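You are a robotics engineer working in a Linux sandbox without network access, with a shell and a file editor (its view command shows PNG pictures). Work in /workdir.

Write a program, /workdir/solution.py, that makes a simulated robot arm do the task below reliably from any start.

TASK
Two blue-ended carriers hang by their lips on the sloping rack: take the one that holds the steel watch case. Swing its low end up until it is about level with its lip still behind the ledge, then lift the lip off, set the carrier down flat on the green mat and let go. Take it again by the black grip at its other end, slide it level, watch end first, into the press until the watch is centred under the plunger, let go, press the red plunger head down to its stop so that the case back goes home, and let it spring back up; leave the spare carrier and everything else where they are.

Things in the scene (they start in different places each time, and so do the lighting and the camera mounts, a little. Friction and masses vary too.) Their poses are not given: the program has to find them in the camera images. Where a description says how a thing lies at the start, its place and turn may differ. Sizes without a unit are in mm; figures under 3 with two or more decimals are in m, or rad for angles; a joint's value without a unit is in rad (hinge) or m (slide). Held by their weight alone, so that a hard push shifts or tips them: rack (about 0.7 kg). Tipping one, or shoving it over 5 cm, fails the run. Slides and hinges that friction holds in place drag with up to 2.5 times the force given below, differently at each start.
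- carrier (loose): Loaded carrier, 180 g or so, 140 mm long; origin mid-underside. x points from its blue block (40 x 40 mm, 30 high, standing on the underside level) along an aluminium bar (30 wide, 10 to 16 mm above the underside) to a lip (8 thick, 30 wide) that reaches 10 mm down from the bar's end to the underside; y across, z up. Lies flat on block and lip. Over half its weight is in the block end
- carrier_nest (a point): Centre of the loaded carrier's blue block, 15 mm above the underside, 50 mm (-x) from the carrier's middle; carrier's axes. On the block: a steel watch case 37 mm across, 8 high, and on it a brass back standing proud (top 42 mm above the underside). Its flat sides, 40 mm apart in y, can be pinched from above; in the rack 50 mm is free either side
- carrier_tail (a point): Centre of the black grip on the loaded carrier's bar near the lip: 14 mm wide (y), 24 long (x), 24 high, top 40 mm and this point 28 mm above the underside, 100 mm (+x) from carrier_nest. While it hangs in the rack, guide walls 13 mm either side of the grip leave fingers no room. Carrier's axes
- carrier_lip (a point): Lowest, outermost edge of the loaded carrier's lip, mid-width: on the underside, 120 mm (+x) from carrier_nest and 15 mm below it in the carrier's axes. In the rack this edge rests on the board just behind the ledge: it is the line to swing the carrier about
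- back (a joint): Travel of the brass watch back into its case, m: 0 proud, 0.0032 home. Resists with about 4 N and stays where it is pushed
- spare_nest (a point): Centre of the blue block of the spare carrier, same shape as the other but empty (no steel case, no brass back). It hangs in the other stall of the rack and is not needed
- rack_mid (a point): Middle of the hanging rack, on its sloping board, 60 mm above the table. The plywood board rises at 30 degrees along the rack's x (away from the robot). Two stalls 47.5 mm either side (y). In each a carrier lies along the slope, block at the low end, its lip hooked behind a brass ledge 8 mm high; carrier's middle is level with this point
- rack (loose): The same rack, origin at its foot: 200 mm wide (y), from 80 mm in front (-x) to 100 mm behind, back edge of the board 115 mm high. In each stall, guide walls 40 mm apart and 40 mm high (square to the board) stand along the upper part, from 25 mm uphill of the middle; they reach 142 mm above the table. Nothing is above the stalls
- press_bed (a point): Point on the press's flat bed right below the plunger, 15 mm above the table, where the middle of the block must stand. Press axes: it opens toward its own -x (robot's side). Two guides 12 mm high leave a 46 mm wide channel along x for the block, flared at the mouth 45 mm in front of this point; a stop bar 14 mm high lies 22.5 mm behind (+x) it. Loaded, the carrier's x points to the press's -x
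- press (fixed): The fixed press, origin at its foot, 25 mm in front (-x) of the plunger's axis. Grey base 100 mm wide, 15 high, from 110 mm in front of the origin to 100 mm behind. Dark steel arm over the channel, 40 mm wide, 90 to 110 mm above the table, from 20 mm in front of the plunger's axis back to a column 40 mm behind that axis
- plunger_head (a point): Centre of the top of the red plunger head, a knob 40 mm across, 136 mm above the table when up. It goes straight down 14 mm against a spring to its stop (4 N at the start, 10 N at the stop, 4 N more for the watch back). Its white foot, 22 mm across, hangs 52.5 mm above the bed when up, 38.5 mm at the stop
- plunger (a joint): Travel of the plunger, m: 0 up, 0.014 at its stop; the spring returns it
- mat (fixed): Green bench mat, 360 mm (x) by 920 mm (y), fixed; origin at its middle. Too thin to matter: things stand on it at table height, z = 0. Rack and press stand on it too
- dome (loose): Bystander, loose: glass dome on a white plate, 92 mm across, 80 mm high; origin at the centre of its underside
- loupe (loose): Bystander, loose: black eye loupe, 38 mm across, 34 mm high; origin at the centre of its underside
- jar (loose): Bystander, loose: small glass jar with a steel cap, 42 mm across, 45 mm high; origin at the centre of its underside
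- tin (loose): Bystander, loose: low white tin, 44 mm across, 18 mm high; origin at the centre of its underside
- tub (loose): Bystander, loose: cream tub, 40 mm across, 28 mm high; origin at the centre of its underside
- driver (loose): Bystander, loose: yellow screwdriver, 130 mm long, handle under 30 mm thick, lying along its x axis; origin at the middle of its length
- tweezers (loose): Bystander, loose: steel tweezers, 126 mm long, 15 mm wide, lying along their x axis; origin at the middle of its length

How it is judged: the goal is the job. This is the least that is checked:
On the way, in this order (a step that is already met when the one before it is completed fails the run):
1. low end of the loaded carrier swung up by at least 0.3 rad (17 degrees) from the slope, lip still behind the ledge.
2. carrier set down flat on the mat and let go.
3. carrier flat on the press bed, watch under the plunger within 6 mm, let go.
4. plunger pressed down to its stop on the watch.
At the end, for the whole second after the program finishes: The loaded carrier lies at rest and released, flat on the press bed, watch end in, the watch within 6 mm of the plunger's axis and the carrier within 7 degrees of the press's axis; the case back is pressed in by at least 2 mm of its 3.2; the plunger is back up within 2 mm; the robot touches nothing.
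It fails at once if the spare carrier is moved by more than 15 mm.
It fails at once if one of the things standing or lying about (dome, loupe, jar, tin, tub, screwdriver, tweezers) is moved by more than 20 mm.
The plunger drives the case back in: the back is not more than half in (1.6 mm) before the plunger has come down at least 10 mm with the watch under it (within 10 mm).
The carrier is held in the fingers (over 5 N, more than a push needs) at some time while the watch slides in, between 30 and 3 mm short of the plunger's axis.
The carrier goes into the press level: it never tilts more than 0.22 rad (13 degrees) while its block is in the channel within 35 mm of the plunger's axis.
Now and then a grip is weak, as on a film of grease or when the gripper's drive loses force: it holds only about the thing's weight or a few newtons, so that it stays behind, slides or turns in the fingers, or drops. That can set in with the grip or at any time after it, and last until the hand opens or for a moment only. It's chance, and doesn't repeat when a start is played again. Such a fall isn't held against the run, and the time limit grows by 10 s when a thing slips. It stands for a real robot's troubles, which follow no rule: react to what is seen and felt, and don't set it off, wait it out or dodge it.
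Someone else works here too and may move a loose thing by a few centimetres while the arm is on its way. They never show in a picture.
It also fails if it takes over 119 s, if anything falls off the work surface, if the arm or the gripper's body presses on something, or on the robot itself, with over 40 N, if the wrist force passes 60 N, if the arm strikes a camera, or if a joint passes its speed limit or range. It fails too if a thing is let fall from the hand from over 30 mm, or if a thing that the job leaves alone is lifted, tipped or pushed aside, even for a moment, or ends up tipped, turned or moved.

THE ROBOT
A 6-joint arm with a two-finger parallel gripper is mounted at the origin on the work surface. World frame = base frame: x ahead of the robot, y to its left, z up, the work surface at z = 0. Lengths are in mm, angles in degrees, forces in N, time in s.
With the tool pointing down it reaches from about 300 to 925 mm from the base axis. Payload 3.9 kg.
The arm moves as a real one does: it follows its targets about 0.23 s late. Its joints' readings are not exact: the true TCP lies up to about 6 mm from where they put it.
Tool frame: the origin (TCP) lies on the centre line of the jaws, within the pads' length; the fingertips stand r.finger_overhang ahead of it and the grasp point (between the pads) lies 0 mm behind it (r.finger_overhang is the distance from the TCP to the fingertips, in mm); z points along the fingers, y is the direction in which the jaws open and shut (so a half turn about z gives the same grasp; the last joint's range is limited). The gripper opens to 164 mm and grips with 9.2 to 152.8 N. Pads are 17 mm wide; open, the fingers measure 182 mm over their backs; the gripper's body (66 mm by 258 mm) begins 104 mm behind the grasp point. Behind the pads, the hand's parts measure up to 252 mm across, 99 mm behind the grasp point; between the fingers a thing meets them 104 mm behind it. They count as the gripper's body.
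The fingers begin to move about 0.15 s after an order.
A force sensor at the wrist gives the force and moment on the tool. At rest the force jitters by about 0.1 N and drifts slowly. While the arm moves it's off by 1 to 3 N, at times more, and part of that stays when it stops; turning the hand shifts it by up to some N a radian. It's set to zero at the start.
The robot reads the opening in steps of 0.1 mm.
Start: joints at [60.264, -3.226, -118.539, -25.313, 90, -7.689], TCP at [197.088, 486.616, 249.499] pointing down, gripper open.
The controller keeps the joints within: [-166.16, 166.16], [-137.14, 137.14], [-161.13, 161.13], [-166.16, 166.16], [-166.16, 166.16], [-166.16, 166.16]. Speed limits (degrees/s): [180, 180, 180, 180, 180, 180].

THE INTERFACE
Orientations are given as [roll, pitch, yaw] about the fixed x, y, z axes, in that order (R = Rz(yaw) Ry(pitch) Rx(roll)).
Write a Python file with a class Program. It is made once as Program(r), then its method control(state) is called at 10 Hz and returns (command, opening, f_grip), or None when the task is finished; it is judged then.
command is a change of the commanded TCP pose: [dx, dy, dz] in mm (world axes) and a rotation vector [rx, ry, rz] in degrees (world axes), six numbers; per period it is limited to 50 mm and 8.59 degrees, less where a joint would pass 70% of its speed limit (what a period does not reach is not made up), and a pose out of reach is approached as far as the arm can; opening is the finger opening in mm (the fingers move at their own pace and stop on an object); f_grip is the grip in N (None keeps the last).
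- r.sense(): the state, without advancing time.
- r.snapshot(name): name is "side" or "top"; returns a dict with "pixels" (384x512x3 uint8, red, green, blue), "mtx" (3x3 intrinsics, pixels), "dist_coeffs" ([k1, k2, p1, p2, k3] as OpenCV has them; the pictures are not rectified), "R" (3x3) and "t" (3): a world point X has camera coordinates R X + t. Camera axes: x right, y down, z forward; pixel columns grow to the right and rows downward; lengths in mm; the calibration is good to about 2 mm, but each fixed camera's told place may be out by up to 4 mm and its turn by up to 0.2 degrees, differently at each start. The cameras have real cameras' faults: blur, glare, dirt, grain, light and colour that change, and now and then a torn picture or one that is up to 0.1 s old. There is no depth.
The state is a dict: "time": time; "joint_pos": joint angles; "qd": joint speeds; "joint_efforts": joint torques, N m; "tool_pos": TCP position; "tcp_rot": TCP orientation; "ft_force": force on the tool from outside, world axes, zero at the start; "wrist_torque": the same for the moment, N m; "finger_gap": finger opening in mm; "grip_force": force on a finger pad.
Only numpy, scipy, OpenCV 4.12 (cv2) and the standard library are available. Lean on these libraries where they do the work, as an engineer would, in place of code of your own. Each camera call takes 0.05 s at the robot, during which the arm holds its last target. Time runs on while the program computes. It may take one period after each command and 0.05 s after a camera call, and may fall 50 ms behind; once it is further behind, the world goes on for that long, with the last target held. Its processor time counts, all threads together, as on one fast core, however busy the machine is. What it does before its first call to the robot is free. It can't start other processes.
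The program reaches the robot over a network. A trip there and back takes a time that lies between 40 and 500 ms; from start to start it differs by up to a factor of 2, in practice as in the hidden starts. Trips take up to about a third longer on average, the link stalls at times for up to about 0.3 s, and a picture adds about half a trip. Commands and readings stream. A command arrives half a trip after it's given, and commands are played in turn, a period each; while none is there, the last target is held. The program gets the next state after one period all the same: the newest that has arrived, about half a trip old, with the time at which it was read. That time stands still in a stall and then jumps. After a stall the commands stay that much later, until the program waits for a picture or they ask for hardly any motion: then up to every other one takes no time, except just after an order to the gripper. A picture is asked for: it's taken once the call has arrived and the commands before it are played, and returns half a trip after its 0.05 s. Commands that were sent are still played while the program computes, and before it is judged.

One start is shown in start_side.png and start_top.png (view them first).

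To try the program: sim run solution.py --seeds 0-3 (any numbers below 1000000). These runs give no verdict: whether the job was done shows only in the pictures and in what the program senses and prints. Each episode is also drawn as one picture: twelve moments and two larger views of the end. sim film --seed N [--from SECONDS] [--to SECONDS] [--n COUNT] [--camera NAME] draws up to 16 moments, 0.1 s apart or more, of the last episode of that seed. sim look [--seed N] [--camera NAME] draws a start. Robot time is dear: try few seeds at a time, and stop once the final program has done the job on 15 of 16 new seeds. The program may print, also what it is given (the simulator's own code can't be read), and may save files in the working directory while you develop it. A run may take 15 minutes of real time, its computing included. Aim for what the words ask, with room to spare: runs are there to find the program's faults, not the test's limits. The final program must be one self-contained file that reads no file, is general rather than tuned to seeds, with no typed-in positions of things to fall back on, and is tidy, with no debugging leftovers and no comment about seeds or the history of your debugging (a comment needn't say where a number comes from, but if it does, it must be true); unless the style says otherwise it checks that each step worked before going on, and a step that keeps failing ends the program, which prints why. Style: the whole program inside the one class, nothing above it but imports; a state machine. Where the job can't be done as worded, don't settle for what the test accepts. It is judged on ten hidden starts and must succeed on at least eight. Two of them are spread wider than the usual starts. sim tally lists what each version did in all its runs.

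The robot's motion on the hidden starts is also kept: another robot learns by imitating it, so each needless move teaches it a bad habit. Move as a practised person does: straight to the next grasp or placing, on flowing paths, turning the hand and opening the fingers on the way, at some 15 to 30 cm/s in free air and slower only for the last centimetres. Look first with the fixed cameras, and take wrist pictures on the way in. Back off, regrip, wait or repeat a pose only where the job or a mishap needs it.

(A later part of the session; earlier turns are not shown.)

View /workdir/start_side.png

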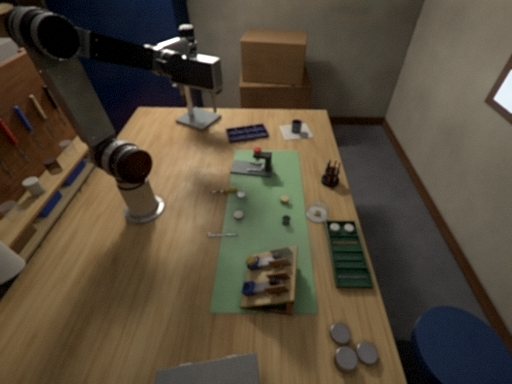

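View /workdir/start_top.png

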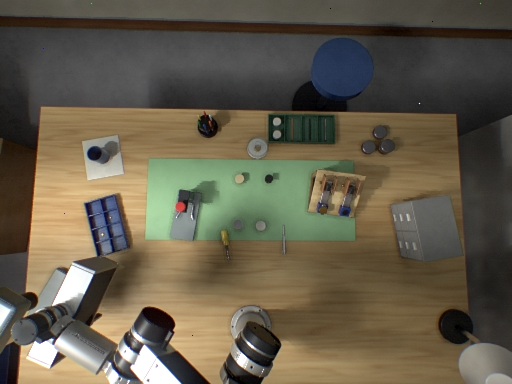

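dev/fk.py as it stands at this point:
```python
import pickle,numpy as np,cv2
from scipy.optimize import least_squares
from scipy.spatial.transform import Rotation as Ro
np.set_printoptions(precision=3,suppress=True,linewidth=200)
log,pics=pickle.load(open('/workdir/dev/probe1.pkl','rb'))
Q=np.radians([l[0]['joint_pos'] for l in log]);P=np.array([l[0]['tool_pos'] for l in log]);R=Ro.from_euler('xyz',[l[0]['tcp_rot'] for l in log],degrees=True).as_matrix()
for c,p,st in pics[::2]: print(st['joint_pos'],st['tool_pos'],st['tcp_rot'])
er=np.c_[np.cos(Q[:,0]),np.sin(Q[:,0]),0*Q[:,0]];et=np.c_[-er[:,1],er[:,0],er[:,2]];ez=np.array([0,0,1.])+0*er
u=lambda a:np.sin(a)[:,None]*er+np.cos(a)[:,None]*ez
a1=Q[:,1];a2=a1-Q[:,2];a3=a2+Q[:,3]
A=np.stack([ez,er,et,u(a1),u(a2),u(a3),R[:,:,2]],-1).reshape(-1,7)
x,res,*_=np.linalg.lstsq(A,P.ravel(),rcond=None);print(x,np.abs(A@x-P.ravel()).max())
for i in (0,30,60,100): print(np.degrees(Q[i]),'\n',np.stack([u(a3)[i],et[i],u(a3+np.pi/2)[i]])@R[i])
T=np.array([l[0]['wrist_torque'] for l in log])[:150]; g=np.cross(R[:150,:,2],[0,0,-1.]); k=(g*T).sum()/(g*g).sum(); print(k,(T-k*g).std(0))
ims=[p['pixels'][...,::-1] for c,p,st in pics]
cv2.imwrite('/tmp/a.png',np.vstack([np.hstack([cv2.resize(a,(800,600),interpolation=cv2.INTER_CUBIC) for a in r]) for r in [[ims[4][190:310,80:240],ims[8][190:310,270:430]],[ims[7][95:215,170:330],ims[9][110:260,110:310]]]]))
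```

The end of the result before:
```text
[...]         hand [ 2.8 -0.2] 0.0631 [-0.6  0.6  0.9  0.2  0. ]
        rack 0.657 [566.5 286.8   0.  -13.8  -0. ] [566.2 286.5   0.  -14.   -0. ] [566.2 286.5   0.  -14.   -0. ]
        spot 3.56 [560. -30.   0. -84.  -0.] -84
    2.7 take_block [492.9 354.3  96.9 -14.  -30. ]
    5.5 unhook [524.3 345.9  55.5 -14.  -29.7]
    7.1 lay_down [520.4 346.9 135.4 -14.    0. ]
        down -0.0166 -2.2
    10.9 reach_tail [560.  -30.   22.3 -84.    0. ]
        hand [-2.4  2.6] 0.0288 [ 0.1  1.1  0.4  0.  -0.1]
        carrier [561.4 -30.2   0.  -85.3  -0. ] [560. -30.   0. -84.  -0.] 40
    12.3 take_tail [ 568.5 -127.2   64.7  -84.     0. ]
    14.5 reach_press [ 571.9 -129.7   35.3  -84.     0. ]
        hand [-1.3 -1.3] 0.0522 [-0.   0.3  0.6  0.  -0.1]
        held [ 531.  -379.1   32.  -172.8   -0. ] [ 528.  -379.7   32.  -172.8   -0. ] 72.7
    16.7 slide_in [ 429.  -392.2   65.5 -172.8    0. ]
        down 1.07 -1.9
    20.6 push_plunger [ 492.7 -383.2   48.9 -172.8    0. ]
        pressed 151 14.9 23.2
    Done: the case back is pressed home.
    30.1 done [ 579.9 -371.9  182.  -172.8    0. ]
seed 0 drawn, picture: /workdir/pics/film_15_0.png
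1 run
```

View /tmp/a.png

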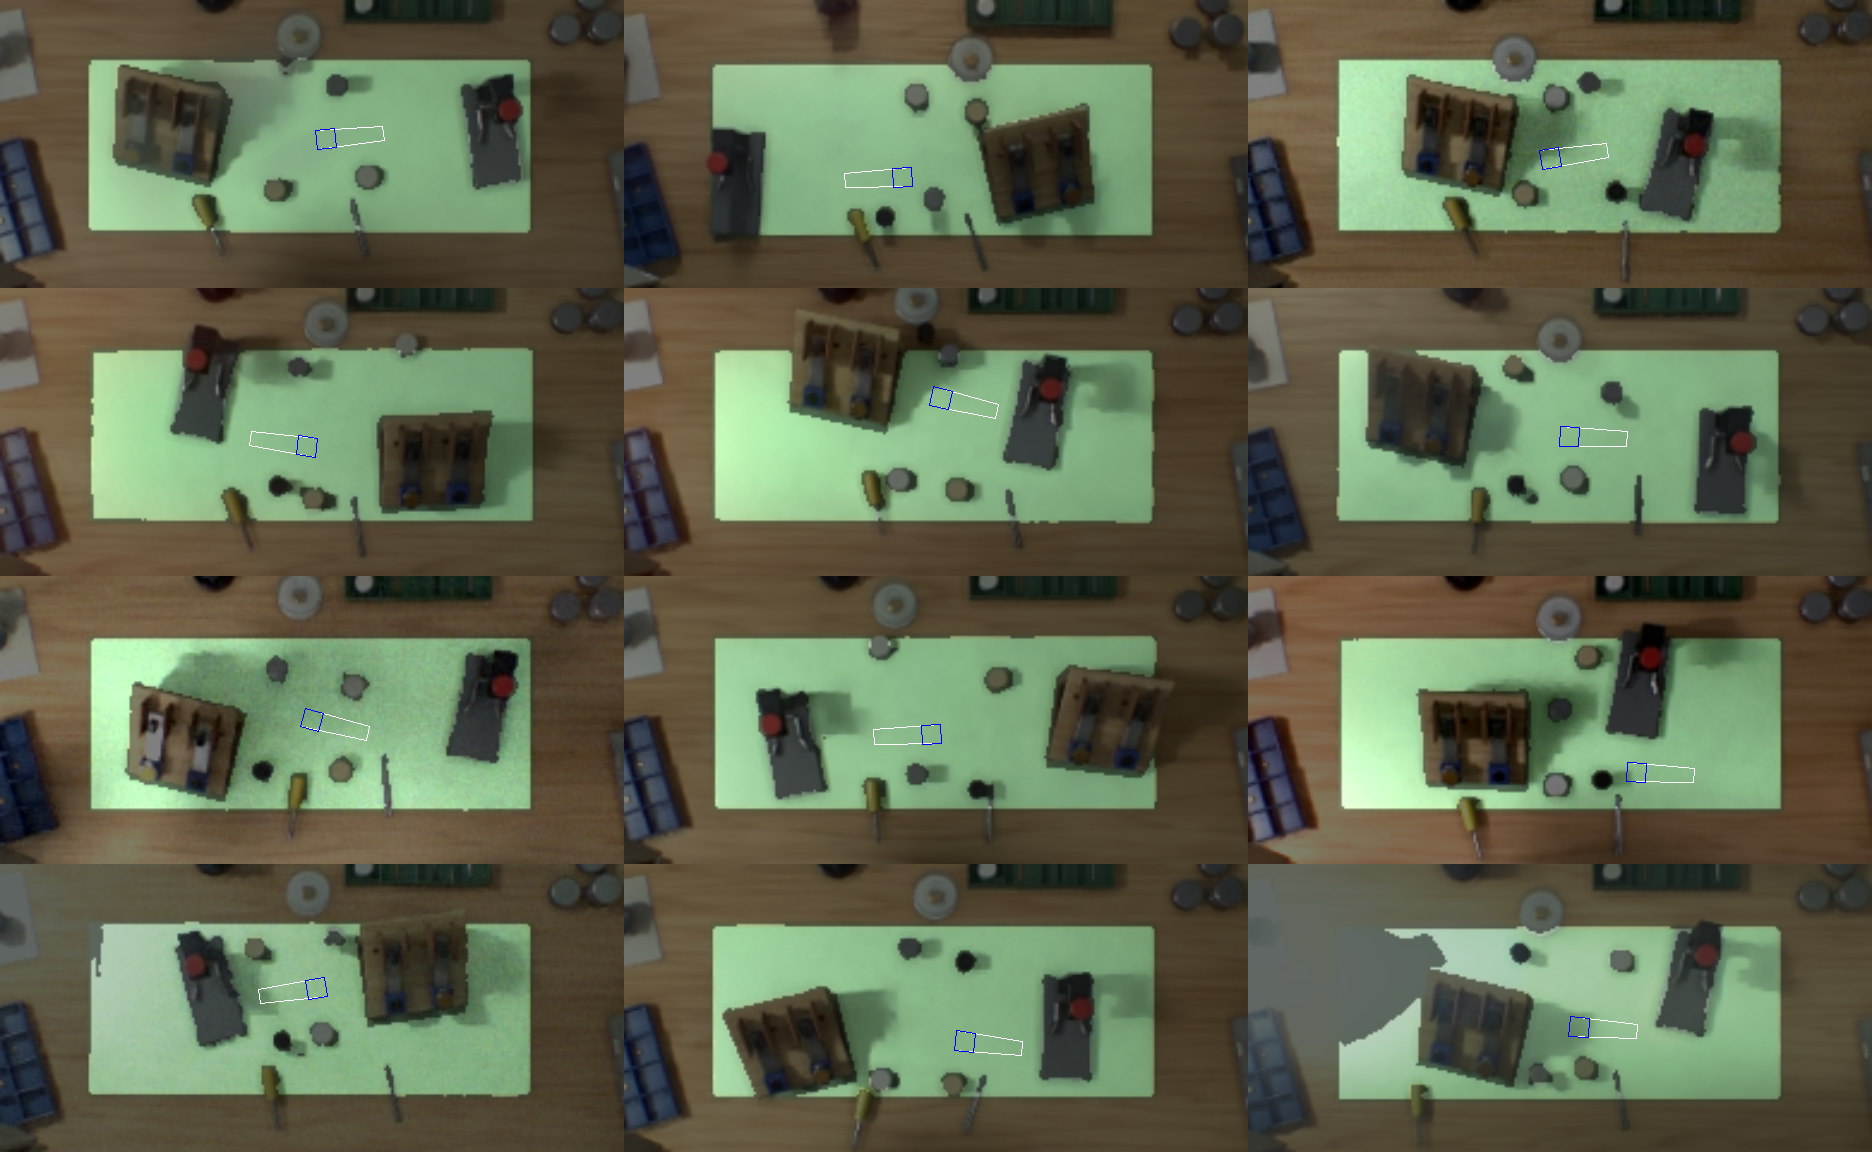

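```bash
cd /workdir; cat > dev/tr.py <<'E'
import sys,pickle,numpy as np
from scipy.spatial.transform import Rotation as Ro
np.set_printoptions(precision=2,suppress=True,linewidth=200,floatmode='fixed')
d=pickle.load(open(f'/workdir/dev/runs/s{sys.argv[1]}.pkl','rb'));a,b=map(float,sys.argv[2:4])
for l in d['log']:
    st=l['st']
    if a<=st['time']<=b:
        R=Ro.from_euler('xyz',st['tcp_rot'],degrees=True).as_matrix();Y=Ro.from_euler('z',-st['tcp_rot'][2],degrees=True).as_matrix()
        T=st['wrist_torque']-2.34*np.cross(R[:,2],[0,0,-1])
        print('%.2f %-6s'%(st['time'],l['state'][:6]),'%.1f'%l['sent'][2],'%.1f %.1f %.2f'%tuple(st['tool_pos']),'F',Y@st['ft_force'],'T',Y@T,'%.1f %.0f'%(st['finger_gap'],st['grip_force']))
E
cat > dev/pics.py <<'E'
import sys,pickle,numpy as np,cv2
rows=[]
for s in sys.argv[1:]:
    d=pickle.load(open(f'/workdir/dev/runs/s{s}.pkl','rb'));T=[]
    for p in d['pics'][1:]:
        sh=p['shot'];u=sh['mtx']@(sh['R']@p['st']['tool_pos']+sh['t']);u=(u[:2]/u[2]).astype(int);h=48
        im=cv2.resize(cv2.getRectSubPix(sh['pixels'],(2*h,2*h),(float(u[0])+.5,float(u[1])+.5))[...,::-1],(384,384),interpolation=cv2.INTER_CUBIC)
        cv2.putText(im,f"{s} {p['state']} {p['st']['time']:.1f}",(4,14),0,.5,(0,255,255));T.append(im)
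    while len(T)%5: T.append(T[0]*0)
    rows+=[np.hstack(T[i:i+5]) for i in range(0,len(T),5)]
cv2.imwrite('/tmp/a.png',np.vstack(rows))
E
python3 dev/tr.py 0 4.5 31; python3 dev/pics.py 0
```

View /tmp/a.png

View /workdir/pics/film_15_0.png

```text
4.55 take_b 54.9 498.7 352.5 89.40 F [ 0.97 -0.07  0.34] T [-0.02  0.01 -0.02] 76.0 0
4.62 take_b 54.9 502.1 351.5 85.60 F [ 1.16 -1.02  0.61] T [-0.02 -0.00 -0.03] 76.0 0
4.69 take_b 54.9 505.1 350.7 81.89 F [ 0.65 -1.42  0.81] T [-0.01 -0.01 -0.02] 76.0 0
4.87 take_b 54.9 512.4 348.8 71.52 F [ 1.24 -1.13  0.47] T [-0.02  0.00 -0.02] 76.0 0
4.91 take_b 54.9 513.9 348.4 69.05 F [ 1.45 -0.76  0.37] T [-0.01 -0.00 -0.03] 76.0 0
5.06 take_b 54.9 518.2 347.3 61.60 F [ 1.24 -1.14 -0.14] T [-0.01 -0.01 -0.02] 76.0 0
5.12 take_b 54.9 519.5 346.9 59.34 F [ 0.33 -1.09 -0.22] T [-0.03 -0.01 -0.02] 76.0 0
5.18 take_b 54.9 520.4 346.7 57.94 F [ 0.91 -1.55  0.11] T [-0.03  0.01 -0.03] 74.3 0
5.36 take_b 54.9 521.5 346.5 55.98 F [ 0.80 -0.73  0.52] T [-0.02  0.01 -0.03] 51.4 0
5.47 unhook 55.5 521.7 346.7 55.79 F [-1.68 -2.02  3.37] T [-0.23  0.18 -0.18] 39.8 45
5.52 unhook 57.2 521.7 346.7 55.73 F [-2.11 -2.13  4.04] T [-0.19  0.19 -0.17] 39.8 45
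5.62 unhook 60.7 521.8 346.7 55.76 F [-2.30 -1.80  4.75] T [-0.18  0.15 -0.17] 39.8 45
5.77 unhook 65.4 521.9 346.7 55.74 F [-2.57 -1.70  5.80] T [-0.15  0.09 -0.17] 39.8 45
5.87 unhook 70.7 521.9 346.7 55.75 F [-2.67 -1.65  5.95] T [-0.15  0.10 -0.17] 39.8 45
5.93 unhook 76.1 521.9 346.7 55.77 F [-2.72 -1.58  5.90] T [-0.16  0.09 -0.16] 39.8 45
6.05 unhook 81.4 522.0 346.7 55.77 F [-2.99 -0.65  6.25] T [ 0.07  0.11 -0.03] 39.8 45
6.16 unhook 86.9 521.9 346.5 55.81 F [2.24 0.40 1.12] T [ 0.23 -0.54  0.16] 39.8 45
6.28 unhook 92.3 521.4 346.1 56.93 F [ 1.91 -0.47  0.03] T [ 0.09 -0.52  0.06] 39.8 45
6.38 unhook 97.7 520.6 346.4 59.38 F [ 1.18 -0.98 -0.28] T [-0.04 -0.17 -0.10] 39.8 45
6.44 unhook 103.2 520.0 346.6 61.61 F [-0.57 -1.39 -0.56] T [-0.13  0.06 -0.15] 39.8 45
6.56 unhook 108.6 518.8 347.1 66.53 F [-1.97 -2.34 -0.25] T [-0.11  0.23 -0.12] 39.8 45
6.65 unhook 113.6 518.1 347.5 71.06 F [-0.55 -1.00 -0.06] T [-0.08  0.26 -0.08] 39.8 45
6.75 unhook 117.9 517.3 347.8 76.14 F [-1.28 -1.12  0.23] T [-0.06  0.28 -0.06] 39.8 45
6.87 unhook 121.9 516.6 348.0 82.30 F [-1.32 -0.48  1.01] T [-0.03  0.31 -0.02] 39.8 45
6.91 unhook 127.1 516.4 348.0 84.54 F [-2.02 -0.50  0.99] T [-0.03  0.31 -0.03] 39.8 45
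7.08 lay_do 135.4 516.0 348.1 93.44 F [-1.48 -0.58  0.76] T [-0.00  0.32 -0.01] 39.8 45
7.17 lay_do 146.5 516.0 348.1 98.89 F [-1.80 -0.24  0.66] T [-0.01  0.35  0.00] 39.8 45
7.25 lay_do 158.8 516.2 348.1 102.93 F [-1.34 -0.29 -0.73] T [-0.00  0.31  0.01] 39.8 45
7.35 lay_do 168.9 516.6 347.9 108.23 F [ 0.16 -0.39  0.18] T [0.06 0.21 0.03] 39.8 45
7.47 lay_do 174.7 517.0 347.4 114.21 F [ 1.12 -0.33 -1.90] T [ 0.00 -0.01  0.01] 39.8 45
7.58 lay_do 176.8 517.1 347.0 118.72 F [ 1.61 -0.31 -3.24] T [-0.04 -0.02 -0.00] 39.8 45
7.66 lay_do 177.0 517.1 346.9 123.17 F [ 1.08 -0.92 -2.97] T [-0.03 -0.01 -0.02] 39.8 45
7.77 lay_do 177.0 517.2 346.9 131.04 F [ 0.75 -0.35 -3.06] T [-0.02 -0.00 -0.02] 39.8 45
7.87 lay_do 176.5 517.4 346.6 140.67 F [ 1.21 -0.13 -2.17] T [ 0.03  0.00 -0.00] 39.8 45
7.97 lay_do 174.2 517.7 344.4 151.37 F [ 0.50  0.17 -2.07] T [ 0.07  0.03 -0.01] 39.8 45
8.03 lay_do 168.4 518.0 341.8 157.61 F [ 0.01  3.44 -3.02] T [0.85 0.13 0.25] 39.8 45
8.12 lay_do 158.3 519.9 332.1 167.11 F [-0.36  1.08 -0.60] T [0.21 0.07 0.02] 39.8 45
8.28 lay_do 144.7 523.4 305.0 174.74 F [ 0.89  0.29 -1.86] T [ 0.08  0.06 -0.01] 39.8 45
8.38 lay_do 129.5 525.9 281.8 176.62 F [ 0.97 -1.74 -1.72] T [ 0.03  0.02 -0.02] 39.8 45
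8.46 lay_do 113.7 527.8 260.9 176.98 F [ 0.26 -1.01 -1.85] T [-0.01  0.00 -0.01] 39.8 45
8.57 lay_do 98.0 530.9 233.1 176.81 F [ 2.39 -0.65 -3.27] T [-0.02 -0.01 -0.02] 39.8 45
8.68 lay_do 82.2 534.0 205.1 174.77 F [ 2.51 -1.08 -2.59] T [-0.04 -0.03 -0.02] 39.8 45
8.78 lay_do 66.5 536.7 180.1 170.00 F [ 3.28  0.68 -1.48] T [-0.04 -0.05 -0.01] 39.8 45
8.88 lay_do 52.0 539.4 156.0 162.44 F [ 1.37 -1.05 -2.65] T [-0.03 -0.04 -0.01] 39.8 45
8.91 lay_do 40.2 540.3 148.1 159.08 F [ 2.34 -1.41 -1.07] T [-0.03 -0.05 -0.02] 39.8 45
9.06 lay_do 32.6 543.9 114.2 139.89 F [ 1.70 -2.14 -1.50] T [-0.03 -0.02 -0.01] 39.8 45
9.18 lay_do 28.3 546.7 88.7 122.67 F [ 1.94 -0.65 -2.30] T [-0.01 -0.03 -0.01] 39.8 45
9.28 lay_do 26.3 549.0 67.1 107.31 F [ 1.96 -0.27 -1.67] T [-0.01 -0.03 -0.02] 39.8 45
9.38 lay_do 25.0 551.2 45.6 91.75 F [ 1.96 -0.74 -1.94] T [-0.01 -0.04 -0.02] 39.8 45
9.45 lay_do 24.0 552.9 29.8 80.20 F [ 1.99 -0.09 -1.34] T [ 0.00 -0.06 -0.01] 39.8 45
9.54 lay_do 23.1 554.6 11.6 66.63 F [ 2.83 -0.04 -4.19] T [-0.02 -0.14 -0.02] 40.1 10
9.64 lay_do 22.4 556.0 -5.3 53.41 F [ 4.77  0.94 -2.29] T [-0.02 -0.20 -0.02] 40.1 10
9.74 lay_do 21.9 556.9 -17.3 43.09 F [ 3.29 -0.19 -3.12] T [-0.02 -0.19 -0.01] 40.1 10
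9.81 lay_do 21.7 557.3 -22.4 37.88 F [ 3.20 -0.31 -2.95] T [ 0.02 -0.18 -0.03] 40.1 10
9.96 lay_do 21.6 557.5 -27.6 30.41 F [ 2.41 -0.72 -2.90] T [ 0.01 -0.09 -0.02] 40.1 10
10.07 lay_do 21.4 557.5 -28.8 27.37 F [ 1.54 -0.28 -2.57] T [ 0.00 -0.04 -0.01] 40.1 10
10.16 lay_do 21.3 557.5 -29.1 25.89 F [ 1.38 -0.11 -2.49] T [ 0.02 -0.03 -0.02] 40.1 10
10.28 lay_do 21.1 557.5 -29.3 24.46 F [ 2.23 -0.32 -2.28] T [ 0.01 -0.06 -0.01] 40.1 10
10.38 lay_do 21.0 557.5 -29.4 23.54 F [ 1.97 -0.13 -1.72] T [ 0.01 -0.07 -0.02] 40.1 10
10.47 lay_do 20.8 557.5 -29.5 23.00 F [ 1.54  0.08 -1.28] T [ 0.00 -0.08 -0.01] 40.1 10
10.56 lay_do 20.8 557.9 -29.6 22.98 F [ 1.24 -1.25  4.82] T [-0.36  0.02 -0.04] 40.1 10
10.68 lay_do 20.8 558.1 -29.6 22.94 F [ 1.03 -2.10  8.91] T [-0.65  0.11 -0.04] 40.1 10
10.78 lay_do 20.8 558.3 -29.7 22.92 F [ 0.97 -2.62 11.00] T [-0.76  0.13 -0.04] 40.1 10
10.88 reach_ 22.3 558.5 -29.7 22.91 F [ 1.07 -2.67 11.84] T [-0.77  0.10 -0.01] 40.1 10
10.97 reach_ 26.9 558.6 -29.7 22.89 F [ 0.99 -2.71 13.07] T [-0.81  0.14 -0.03] 40.1 10
11.05 reach_ 36.1 558.7 -29.7 22.88 F [ 0.77 -2.88 14.01] T [-0.88  0.16 -0.03] 40.1 10
11.15 reach_ 46.8 558.7 -29.8 22.73 F [1.94 0.63 0.96] T [ 0.12 -0.11 -0.01] 40.7 0
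11.25 reach_ 56.3 557.9 -29.6 21.78 F [ 1.80 -0.39 -0.17] T [-0.01 -0.08 -0.01] 51.5 0
11.37 reach_ 61.4 557.6 -29.6 21.47 F [ 1.91 -0.60 -0.25] T [-0.01 -0.09 -0.02] 61.0 0
11.47 reach_ 63.6 557.1 -29.5 21.15 F [ 1.92 -0.22 -1.12] T [ 0.01 -0.09 -0.02] 61.9 0
11.56 reach_ 64.4 556.7 -29.5 21.92 F [ 1.89 -0.43 -0.51] T [ 0.00 -0.09 -0.02] 62.0 0
11.62 reach_ 65.1 556.3 -29.3 23.64 F [ 2.02 -0.63 -0.43] T [-0.02 -0.08 -0.03] 62.0 0
11.72 reach_ 65.6 556.1 -29.3 28.58 F [ 2.25 -0.19 -0.63] T [ 0.02 -0.07 -0.01] 62.0 0
11.87 reach_ 65.9 557.3 -31.8 41.65 F [ 1.35 -1.02 -0.32] T [ 0.01 -0.00 -0.02] 52.9 0
11.95 reach_ 66.0 558.2 -36.0 49.14 F [1.45 1.13 0.00] T [ 0.03  0.02 -0.02] 50.5 0
12.05 reach_ 66.0 559.4 -45.3 56.09 F [ 0.54 -0.13 -0.39] T [ 0.01  0.03 -0.01] 50.0 0
12.17 reach_ 66.0 561.2 -61.8 61.02 F [ 1.41 -0.23 -0.68] T [-0.01 -0.01 -0.03] 50.0 0
12.27 take_t 64.7 563.0 -78.8 63.44 F [ 0.92 -0.82 -0.35] T [-0.03 -0.08 -0.01] 50.0 0
13.00 take_t 61.3 567.8 -128.5 66.39 F [1.98 0.09 0.03] T [ 0.02 -0.10 -0.01] 50.0 0
13.12 take_t 55.0 567.8 -128.7 66.43 F [1.82 0.09 0.11] T [ 0.02 -0.09 -0.02] 50.0 0
13.21 take_t 47.9 567.9 -128.8 66.46 F [1.88 0.11 0.09] T [ 0.01 -0.09 -0.03] 50.0 0
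13.32 take_t 41.4 567.8 -128.8 66.43 F [2.02 0.10 0.04] T [ 0.02 -0.09 -0.03] 50.0 0
13.41 take_t 37.0 567.8 -128.9 66.38 F [ 1.87 -0.03  0.23] T [ 0.01 -0.09 -0.02] 50.0 0
13.50 take_t 34.7 567.7 -128.9 65.68 F [ 1.51 -0.46  0.09] T [-0.01 -0.08 -0.01] 50.0 0
13.60 take_t 34.0 568.3 -129.3 64.07 F [ 1.75 -0.23  0.23] T [ 0.01 -0.09 -0.01] 50.0 0
13.72 take_t 34.0 569.3 -130.0 60.10 F [ 1.59 -0.34 -0.14] T [ 0.01 -0.10 -0.00] 50.0 0
13.81 take_t 34.0 570.2 -130.6 56.06 F [ 2.13 -0.60  0.54] T [ 0.00 -0.10 -0.02] 50.0 0
13.90 take_t 34.0 571.3 -131.3 51.28 F [ 1.90 -0.81  0.33] T [ 0.00 -0.08 -0.02] 50.0 0
14.00 take_t 34.0 572.2 -131.8 45.81 F [ 1.43 -0.17  0.73] T [ 0.04 -0.11 -0.02] 50.0 0
14.02 take_t 34.0 572.2 -131.8 44.91 F [ 1.81 -0.43  0.02] T [ 0.03 -0.11 -0.02] 50.0 0
14.12 take_t 34.0 572.0 -131.8 40.19 F [ 1.86 -0.12 -0.10] T [ 0.01 -0.09 -0.01] 50.0 0
14.24 take_t 34.0 571.8 -131.8 36.73 F [ 1.92 -0.39 -0.26] T [ 0.01 -0.10 -0.01] 45.8 0
14.38 take_t 34.0 571.8 -131.8 35.20 F [ 2.15 -0.24 -0.06] T [ 0.01 -0.10 -0.02] 26.6 0
14.48 reach_ 35.3 571.8 -131.8 34.86 F [0.70 1.11 1.02] T [ 0.50  0.14 -0.20] 13.6 60
14.60 reach_ 39.3 571.9 -131.9 34.85 F [ 1.29 -0.99  3.28] T [-0.15  0.07 -0.01] 13.6 60
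14.70 reach_ 47.1 572.0 -131.9 34.90 F [ 1.33 -1.28  4.49] T [-0.24  0.10  0.01] 13.6 60
14.79 reach_ 56.8 572.0 -131.9 34.88 F [ 1.11 -1.66  5.67] T [-0.33  0.17  0.01] 13.6 60
14.92 reach_ 66.1 572.0 -131.9 34.83 F [ 1.26 -1.48  5.54] T [-0.29  0.12  0.01] 13.6 60
15.02 reach_ 72.9 572.0 -131.9 34.84 F [ 1.15 -1.68  5.69] T [-0.31  0.14  0.01] 13.6 60
15.12 reach_ 78.0 572.0 -131.9 34.86 F [ 1.37 -0.31  3.01] T [0.02 0.06 0.01] 13.6 60
15.22 reach_ 82.0 570.8 -132.3 35.45 F [ 1.37  0.20 -2.87] T [ 0.06 -0.16 -0.02] 13.6 60
15.28 reach_ 85.9 569.7 -133.7 37.54 F [ 1.06  0.19 -3.39] T [ 0.04 -0.19 -0.02] 13.6 60
15.42 reach_ 89.4 565.5 -141.8 46.14 F [ 1.12  0.49 -1.61] T [ 0.11 -0.11  0.00] 13.6 60
15.52 reach_ 92.1 558.9 -153.6 54.54 F [ 0.84 -0.46 -2.28] T [ 0.09 -0.14 -0.01] 13.6 60
15.62 reach_ 93.5 549.7 -169.9 62.82 F [ 1.10  2.63 -1.24] T [ 0.08 -0.16 -0.01] 13.6 60
15.71 reach_ 94.0 539.6 -187.5 69.39 F [ 1.44  1.50 -0.70] T [ 0.06 -0.19 -0.01] 13.6 60
15.77 reach_ 92.3 532.6 -199.6 72.96 F [ 1.47  0.93 -2.09] T [ 0.03 -0.21 -0.02] 13.6 60
15.87 reach_ 88.3 520.1 -220.9 78.12 F [ 0.35  0.94 -3.06] T [ 0.05 -0.23 -0.02] 13.6 60
16.02 reach_ 81.1 500.6 -253.8 84.52 F [ 2.86  0.38 -2.27] T [ 0.05 -0.25 -0.01] 13.6 60
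16.12 reach_ 74.2 487.3 -275.8 87.89 F [ 1.01  1.79 -1.05] T [ 0.10 -0.25 -0.02] 13.6 60
16.15 reach_ 68.9 482.6 -282.9 88.61 F [ 0.83  1.38 -2.94] T [ 0.08 -0.24 -0.01] 13.6 60
16.25 reach_ 66.7 469.0 -304.6 90.49 F [ 2.01  1.99 -2.30] T [ 0.06 -0.25 -0.01] 13.6 60
16.40 reach_ 66.0 449.7 -337.6 92.75 F [ 3.96  1.46 -0.90] T [ 0.11 -0.27 -0.02] 13.6 60
16.51 reach_ 66.0 437.1 -358.8 91.92 F [ 1.90  1.23 -0.73] T [ 0.19 -0.33 -0.04] 13.6 60
16.56 reach_ 66.0 432.1 -367.0 90.41 F [ 3.69  2.15 -2.27] T [ 0.20 -0.40 -0.03] 13.6 60
16.69 slide_ 65.5 424.3 -382.6 84.10 F [ 3.61  1.23 -2.00] T [ 0.21 -0.38 -0.04] 13.6 60
17.50 slide_ 64.1 429.8 -393.1 66.52 F [ 1.57  1.35 -2.36] T [ 0.08 -0.22 -0.02] 13.6 60
17.60 slide_ 61.2 429.9 -393.0 66.49 F [ 1.62  1.37 -2.54] T [ 0.07 -0.23 -0.01] 13.6 60
17.65 slide_ 57.8 429.9 -393.1 66.48 F [ 1.62  1.35 -2.58] T [ 0.09 -0.22 -0.02] 13.6 60
17.75 slide_ 54.9 429.9 -393.0 66.48 F [ 1.65  1.31 -2.50] T [ 0.08 -0.23 -0.02] 13.6 60
17.88 slide_ 53.5 430.0 -393.0 66.43 F [ 1.66  1.20 -2.44] T [ 0.07 -0.23 -0.01] 13.6 60
17.98 slide_ 53.0 430.0 -393.0 66.23 F [ 1.76  1.16 -2.30] T [ 0.08 -0.23 -0.01] 13.6 60
18.09 slide_ 53.0 430.3 -393.1 65.70 F [ 1.75  1.23 -1.90] T [ 0.08 -0.25 -0.02] 13.6 60
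18.17 slide_ 53.0 430.7 -393.1 64.77 F [ 1.48  1.19 -2.38] T [ 0.07 -0.22 -0.01] 13.6 60
18.30 slide_ 53.0 432.0 -392.7 61.77 F [ 1.03  1.55 -1.98] T [ 0.09 -0.23 -0.01] 13.6 60
18.38 slide_ 53.0 432.9 -392.1 59.39 F [ 1.51  0.95 -1.77] T [ 0.05 -0.27 -0.01] 13.6 60
18.48 slide_ 53.0 435.4 -391.4 56.48 F [ 1.65  1.43 -2.72] T [ 0.07 -0.25 -0.01] 13.6 60
18.60 slide_ 53.0 439.4 -390.8 54.68 F [ 2.10  0.61 -2.59] T [ 0.07 -0.24 -0.01] 13.6 60
18.69 slide_ 53.0 443.6 -390.6 54.28 F [ 1.72  0.88 -2.41] T [ 0.07 -0.23 -0.02] 13.6 60
18.77 slide_ 53.0 447.5 -390.2 54.04 F [ 1.35  1.06 -1.96] T [ 0.06 -0.23 -0.02] 13.6 60
18.88 slide_ 53.0 452.2 -389.5 53.73 F [ 1.36  0.67 -2.52] T [ 0.08 -0.22 -0.01] 13.6 60
18.94 slide_ 53.0 455.4 -389.0 53.65 F [ 1.07  0.95 -2.35] T [ 0.07 -0.21 -0.01] 13.6 60
19.09 slide_ 52.9 462.8 -388.0 53.53 F [ 1.64  1.46 -2.71] T [ 0.08 -0.21 -0.02] 13.6 60
19.20 slide_ 52.6 468.1 -387.3 53.51 F [ 1.99  0.84 -1.86] T [ 0.06 -0.21 -0.02] 13.6 60
19.27 slide_ 51.9 471.4 -386.9 53.48 F [ 2.09  0.87 -2.57] T [ 0.06 -0.22 -0.01] 13.6 60
19.37 slide_ 51.0 476.1 -386.3 53.45 F [ 1.77  1.36 -3.15] T [ 0.07 -0.23 -0.01] 13.6 60
19.50 slide_ 50.0 482.0 -385.5 53.47 F [ 1.16  0.87 -2.25] T [ 0.06 -0.19 -0.02] 13.6 60
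19.60 slide_ 49.1 486.0 -385.1 53.62 F [ 0.87  0.79 -1.75] T [ 0.10 -0.13 -0.02] 13.9 10
19.63 slide_ 48.4 487.1 -384.9 53.60 F [ 1.40  0.51 -1.33] T [ 0.09 -0.14 -0.02] 13.9 10
19.71 slide_ 47.9 489.2 -384.6 53.49 F [ 1.51  1.10 -1.12] T [ 0.08 -0.13 -0.01] 13.9 10
19.88 slide_ 47.7 492.5 -384.2 53.12 F [ 1.91  1.07 -0.75] T [ 0.08 -0.09 -0.01] 13.9 10
19.98 slide_ 47.6 493.1 -384.0 52.53 F [1.76 1.19 0.38] T [ 0.09 -0.03 -0.01] 13.9 10
20.08 slide_ 47.4 493.4 -383.9 51.52 F [1.80 0.69 0.08] T [ 0.05 -0.03 -0.00] 13.9 10
20.20 slide_ 47.3 493.7 -384.0 50.64 F [1.82 0.80 0.50] T [ 0.04 -0.04  0.01] 13.9 10
20.30 slide_ 47.1 494.0 -384.2 50.08 F [1.74 0.88 3.37] T [ 0.00 -0.08  0.03] 13.9 10
20.38 slide_ 47.1 494.4 -384.5 50.07 F [ 2.97 -0.03  8.51] T [-0.30 -0.40  0.04] 13.9 10
20.48 slide_ 47.1 494.7 -384.8 50.06 F [ 3.30 -0.34 11.74] T [-0.41 -0.53  0.04] 13.9 10
20.55 slide_ 47.1 494.8 -385.0 50.01 F [ 3.38 -0.29 12.94] T [-0.43 -0.60  0.03] 13.9 10
20.63 push_p 48.9 494.9 -385.1 50.02 F [ 3.47 -0.34 13.99] T [-0.45 -0.66  0.04] 13.9 10
22.06 push_p 54.3 493.7 -383.9 47.41 F [1.29 0.76 0.18] T [ 0.06 -0.03  0.00] 36.0 0
22.15 push_p 65.2 493.7 -383.9 47.38 F [1.38 0.73 0.10] T [ 0.06 -0.04 -0.01] 36.0 0
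22.15 push_p 79.8 493.7 -383.9 47.38 F [1.38 0.73 0.10] T [ 0.06 -0.04 -0.01] 36.0 0
22.40 push_p 96.4 493.7 -383.9 47.37 F [1.34 0.75 0.17] T [ 0.06 -0.03 -0.01] 36.0 0
22.50 push_p 113.4 493.7 -383.9 47.37 F [1.26 0.77 0.11] T [ 0.06 -0.04 -0.01] 36.0 0
22.56 push_p 130.5 493.7 -383.9 47.40 F [1.27 0.86 0.14] T [ 0.06 -0.04 -0.01] 36.0 0
22.70 push_p 145.9 493.5 -383.7 47.43 F [ 1.25  0.80 -0.32] T [ 0.07 -0.03 -0.00] 36.0 0
22.77 push_p 157.8 493.2 -383.4 48.40 F [ 1.27  1.16 -0.45] T [ 0.06 -0.02 -0.01] 36.0 0
22.88 push_p 164.2 493.1 -383.0 52.20 F [ 0.97  0.01 -1.22] T [ 0.02 -0.06 -0.01] 36.0 0
23.00 push_p 167.0 494.4 -383.3 63.27 F [ 2.61  1.09 -0.62] T [ 0.08 -0.06 -0.01] 34.9 0
23.10 push_p 167.4 496.4 -383.3 75.86 F [ 2.31  0.17 -0.26] T [ 0.06 -0.08 -0.00] 23.4 0
23.19 push_p 166.8 499.5 -383.1 89.32 F [ 3.20  0.53 -1.04] T [ 0.06 -0.10 -0.01] 10.1 0
23.26 push_p 164.4 502.7 -382.8 99.85 F [2.43 0.85 0.32] T [ 0.05 -0.10 -0.01] 2.6 0
23.35 push_p 160.8 508.4 -382.2 114.81 F [1.57 0.62 0.04] T [ 0.05 -0.08 -0.01] 0.5 0
23.46 push_p 156.8 516.8 -381.2 131.96 F [1.79 1.23 0.71] T [ 0.06 -0.06 -0.02] 0.5 0
23.58 push_p 153.5 528.6 -379.8 148.58 F [0.67 0.98 1.02] T [ 0.07 -0.09 -0.02] 0.5 0
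23.70 push_p 151.3 541.5 -378.1 159.63 F [3.02 0.64 1.21] T [ 0.05 -0.08 -0.01] 0.5 0
23.80 push_p 149.8 553.6 -376.6 165.04 F [0.56 0.50 0.32] T [ 0.07 -0.04 -0.02] 0.5 0
23.88 push_p 148.7 563.5 -375.2 167.07 F [1.16 1.08 0.36] T [ 0.05 -0.03 -0.01] 0.5 0
23.98 push_p 147.6 574.4 -373.7 167.36 F [0.65 1.36 0.70] T [ 0.06  0.02 -0.01] 0.5 0
24.04 push_p 146.5 579.8 -373.0 166.56 F [1.27 0.42 0.04] T [ 0.06  0.03 -0.01] 0.5 0
24.06 push_p 145.4 581.1 -372.8 166.20 F [ 1.12  0.68 -0.54] T [ 0.07  0.02 -0.02] 0.5 0
24.29 push_p 144.3 592.4 -370.9 158.70 F [ 0.78  1.28 -0.05] T [0.07 0.00 0.00] 0.5 0
24.39 push_p 143.2 594.3 -370.8 155.66 F [ 1.59  0.92 -0.10] T [ 0.05 -0.03 -0.01] 0.5 0
24.49 push_p 142.1 595.5 -371.1 153.68 F [ 1.74  1.16 -0.10] T [ 0.06 -0.05 -0.00] 0.5 0
24.60 push_p 141.1 596.2 -371.4 152.31 F [1.41 0.74 0.58] T [ 0.08 -0.04  0.00] 0.5 0
24.69 push_p 140.2 596.1 -371.2 150.85 F [1.86 0.48 0.18] T [ 0.06 -0.05 -0.01] 0.5 0
24.80 push_p 139.5 596.2 -371.1 149.67 F [ 3.85 -0.76  3.70] T [-0.31 -0.56 -0.00] 0.5 2
24.90 push_p 138.8 596.1 -371.1 148.51 F [3.28 0.02 3.86] T [-0.15 -0.46  0.00] 0.5 2
25.00 push_p 138.0 596.1 -371.1 147.38 F [3.01 0.76 4.31] T [-0.04 -0.38 -0.01] 0.5 2
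25.10 push_p 137.2 596.1 -371.1 146.22 F [2.67 0.94 4.70] T [ 0.07 -0.32 -0.00] 0.5 2
25.20 push_p 136.5 596.1 -371.1 145.10 F [2.36 1.33 5.36] T [ 0.14 -0.29 -0.02] 0.5 3
25.27 push_p 136.2 596.1 -371.1 144.30 F [2.71 1.23 5.84] T [ 0.07 -0.34 -0.02] 0.5 3
25.38 push_p 136.0 596.2 -371.1 143.25 F [2.96 0.82 6.23] T [ 0.02 -0.41 -0.02] 0.5 3
25.50 push_p 135.9 596.2 -371.1 142.08 F [3.00 0.57 6.79] T [-0.06 -0.50 -0.00] 0.5 3
25.53 push_p 135.8 596.2 -371.1 141.81 F [3.25 0.69 6.96] T [-0.07 -0.51 -0.01] 0.5 3
25.63 push_p 135.8 596.2 -371.1 141.04 F [3.49 0.49 7.33] T [-0.12 -0.57 -0.01] 0.5 4
25.74 push_p 135.7 596.2 -371.2 140.28 F [3.75 0.00 8.08] T [-0.19 -0.65  0.01] 0.5 4
25.78 push_p 135.6 596.2 -371.2 139.96 F [ 3.75 -0.11  8.11] T [-0.20 -0.67 -0.01] 0.5 4
26.00 push_p 135.5 596.3 -371.2 138.82 F [ 8.26 -4.13 15.50] T [-1.41 -1.87 -0.00] 0.5 7
26.09 push_p 135.4 596.3 -371.2 138.40 F [ 8.26 -4.13 15.68] T [-1.43 -1.90  0.01] 0.5 8
26.16 push_p 135.4 596.3 -371.3 138.11 F [ 8.14 -4.00 15.36] T [-1.43 -1.91 -0.00] 0.5 8
26.26 push_p 135.3 596.3 -371.2 137.81 F [ 8.40 -4.25 15.66] T [-1.45 -1.95  0.00] 0.5 8
26.40 push_p 135.2 596.3 -371.2 137.58 F [ 8.47 -4.19 15.67] T [-1.46 -1.95 -0.00] 0.5 8
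26.50 push_p 135.1 596.3 -371.2 137.47 F [ 8.64 -4.34 15.80] T [-1.48 -1.97 -0.00] 0.5 8
26.58 push_p 135.0 596.3 -371.2 137.37 F [ 8.72 -4.32 15.73] T [-1.48 -1.98  0.01] 0.5 8
26.68 push_p 135.0 596.3 -371.2 137.28 F [ 8.74 -4.41 15.72] T [-1.50 -1.99  0.01] 0.5 8
26.80 push_p 134.9 596.3 -371.2 137.18 F [ 8.74 -4.21 15.72] T [-1.48 -1.98 -0.00] 0.5 8
26.88 push_p 134.8 596.3 -371.2 137.13 F [ 8.81 -4.29 15.79] T [-1.50 -1.99 -0.00] 0.5 8
26.92 push_p 134.7 596.3 -371.2 137.12 F [ 8.72 -4.32 15.75] T [-1.50 -1.98 -0.01] 0.5 8
26.92 push_p 134.6 596.3 -371.2 137.12 F [ 8.72 -4.32 15.75] T [-1.50 -1.98 -0.01] 0.5 8
27.16 push_p 134.6 596.3 -371.3 136.90 F [ 8.75 -4.31 15.81] T [-1.53 -2.00 -0.00] 0.5 8
27.26 push_p 134.5 596.3 -371.3 136.86 F [ 8.61 -4.48 15.78] T [-1.52 -2.01 -0.00] 0.5 8
27.38 push_p 134.4 596.3 -371.2 136.78 F [ 8.69 -4.46 15.86] T [-1.53 -2.01 -0.00] 0.5 8
27.48 push_p 134.3 596.3 -371.3 136.76 F [ 8.73 -4.53 16.00] T [-1.53 -2.01 -0.00] 0.5 8
27.57 push_p 134.2 596.3 -371.3 136.64 F [ 8.70 -4.60 15.99] T [-1.53 -2.02 -0.00] 0.5 8
27.70 push_p 134.2 596.3 -371.2 136.53 F [ 8.76 -4.53 15.94] T [-1.55 -2.02 -0.01] 0.5 8
27.79 push_p 134.1 596.3 -371.2 136.47 F [ 8.75 -4.59 16.01] T [-1.54 -2.03 -0.01] 0.5 8
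27.89 push_p 134.0 596.3 -371.2 136.39 F [ 8.81 -4.57 16.05] T [-1.55 -2.04 -0.01] 0.5 8
27.98 push_p 133.9 596.3 -371.3 136.35 F [ 9.00 -4.59 16.07] T [-1.56 -2.05 -0.00] 0.5 8
28.08 push_p 133.8 596.3 -371.3 136.22 F [ 8.78 -4.63 16.13] T [-1.56 -2.05 -0.01] 0.5 8
28.20 push_p 133.8 596.3 -371.3 136.16 F [ 9.03 -4.74 16.07] T [-1.58 -2.06 -0.01] 0.5 8
28.27 push_p 133.7 596.3 -371.2 136.08 F [ 9.05 -4.71 16.14] T [-1.58 -2.05 -0.00] 0.5 8
28.38 push_p 133.6 596.3 -371.2 136.05 F [ 9.42 -5.01 17.18] T [-1.68 -2.21 -0.01] 0.5 8
28.42 push_p 133.5 596.3 -371.2 136.04 F [10.09 -5.11 17.60] T [-1.66 -2.36 -0.01] 0.5 9
28.42 push_p 133.4 596.3 -371.2 136.04 F [10.09 -5.11 17.60] T [-1.66 -2.36 -0.01] 0.5 9
28.64 push_p 133.4 596.4 -371.2 135.99 F [11.28 -6.13 19.48] T [-1.98 -2.71 -0.01] 0.5 10
28.74 push_p 133.3 596.4 -371.3 136.00 F [11.89 -6.67 20.46] T [-2.13 -2.89 -0.02] 0.5 10
28.89 push_p 133.2 596.4 -371.3 135.97 F [12.14 -7.13 21.23] T [-2.27 -3.00 -0.01] 0.5 11
28.99 push_p 133.1 596.4 -371.3 136.02 F [12.62 -7.54 22.02] T [-2.39 -3.12 -0.00] 0.5 11
29.06 push_p 133.6 596.4 -371.3 135.98 F [13.28 -8.23 23.09] T [-2.54 -3.31 -0.01] 0.5 11
29.19 push_p 135.2 596.4 -371.3 135.95 F [14.36 -8.99 24.71] T [-2.80 -3.59 -0.00] 0.5 12
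29.27 push_p 138.4 596.4 -371.3 135.95 F [14.81 -9.56 25.53] T [-2.95 -3.74 -0.02] 0.5 13
29.37 push_p 142.6 596.5 -371.3 135.96 F [ 15.39 -10.09  26.54] T [-3.10 -3.90 -0.02] 0.5 13
29.50 push_p 147.9 596.5 -371.4 135.92 F [ 16.14 -10.97  27.80] T [-3.30 -4.10 -0.01] 0.5 14
29.58 push_p 154.3 596.5 -371.3 135.95 F [ 16.28 -10.97  27.87] T [-3.33 -4.14 -0.02] 0.5 14
29.68 push_p 162.6 596.5 -371.3 135.94 F [ 16.24 -10.92  27.83] T [-3.32 -4.13 -0.00] 0.5 14
29.79 push_p 170.9 596.3 -371.2 135.98 F [ 6.87 -2.10 15.50] T [-0.74 -1.50  0.01] 0.5 8
29.90 push_p 177.6 596.1 -371.0 137.26 F [1.17 3.16 7.73] T [ 0.74  0.01 -0.00] 0.5 4
30.00 push_p 180.9 596.1 -371.1 140.35 F [0.19 4.38 6.35] T [1.03 0.31 0.00] 0.5 4
30.10 push_p 182.0 595.9 -370.9 144.59 F [-0.96  5.21  5.64] T [ 1.09  0.73 -0.03] 0.5 3
30.15 done   182.0 595.5 -370.6 146.89 F [-1.29  3.54  4.40] T [ 0.78  0.75 -0.00] 0.5 2
```

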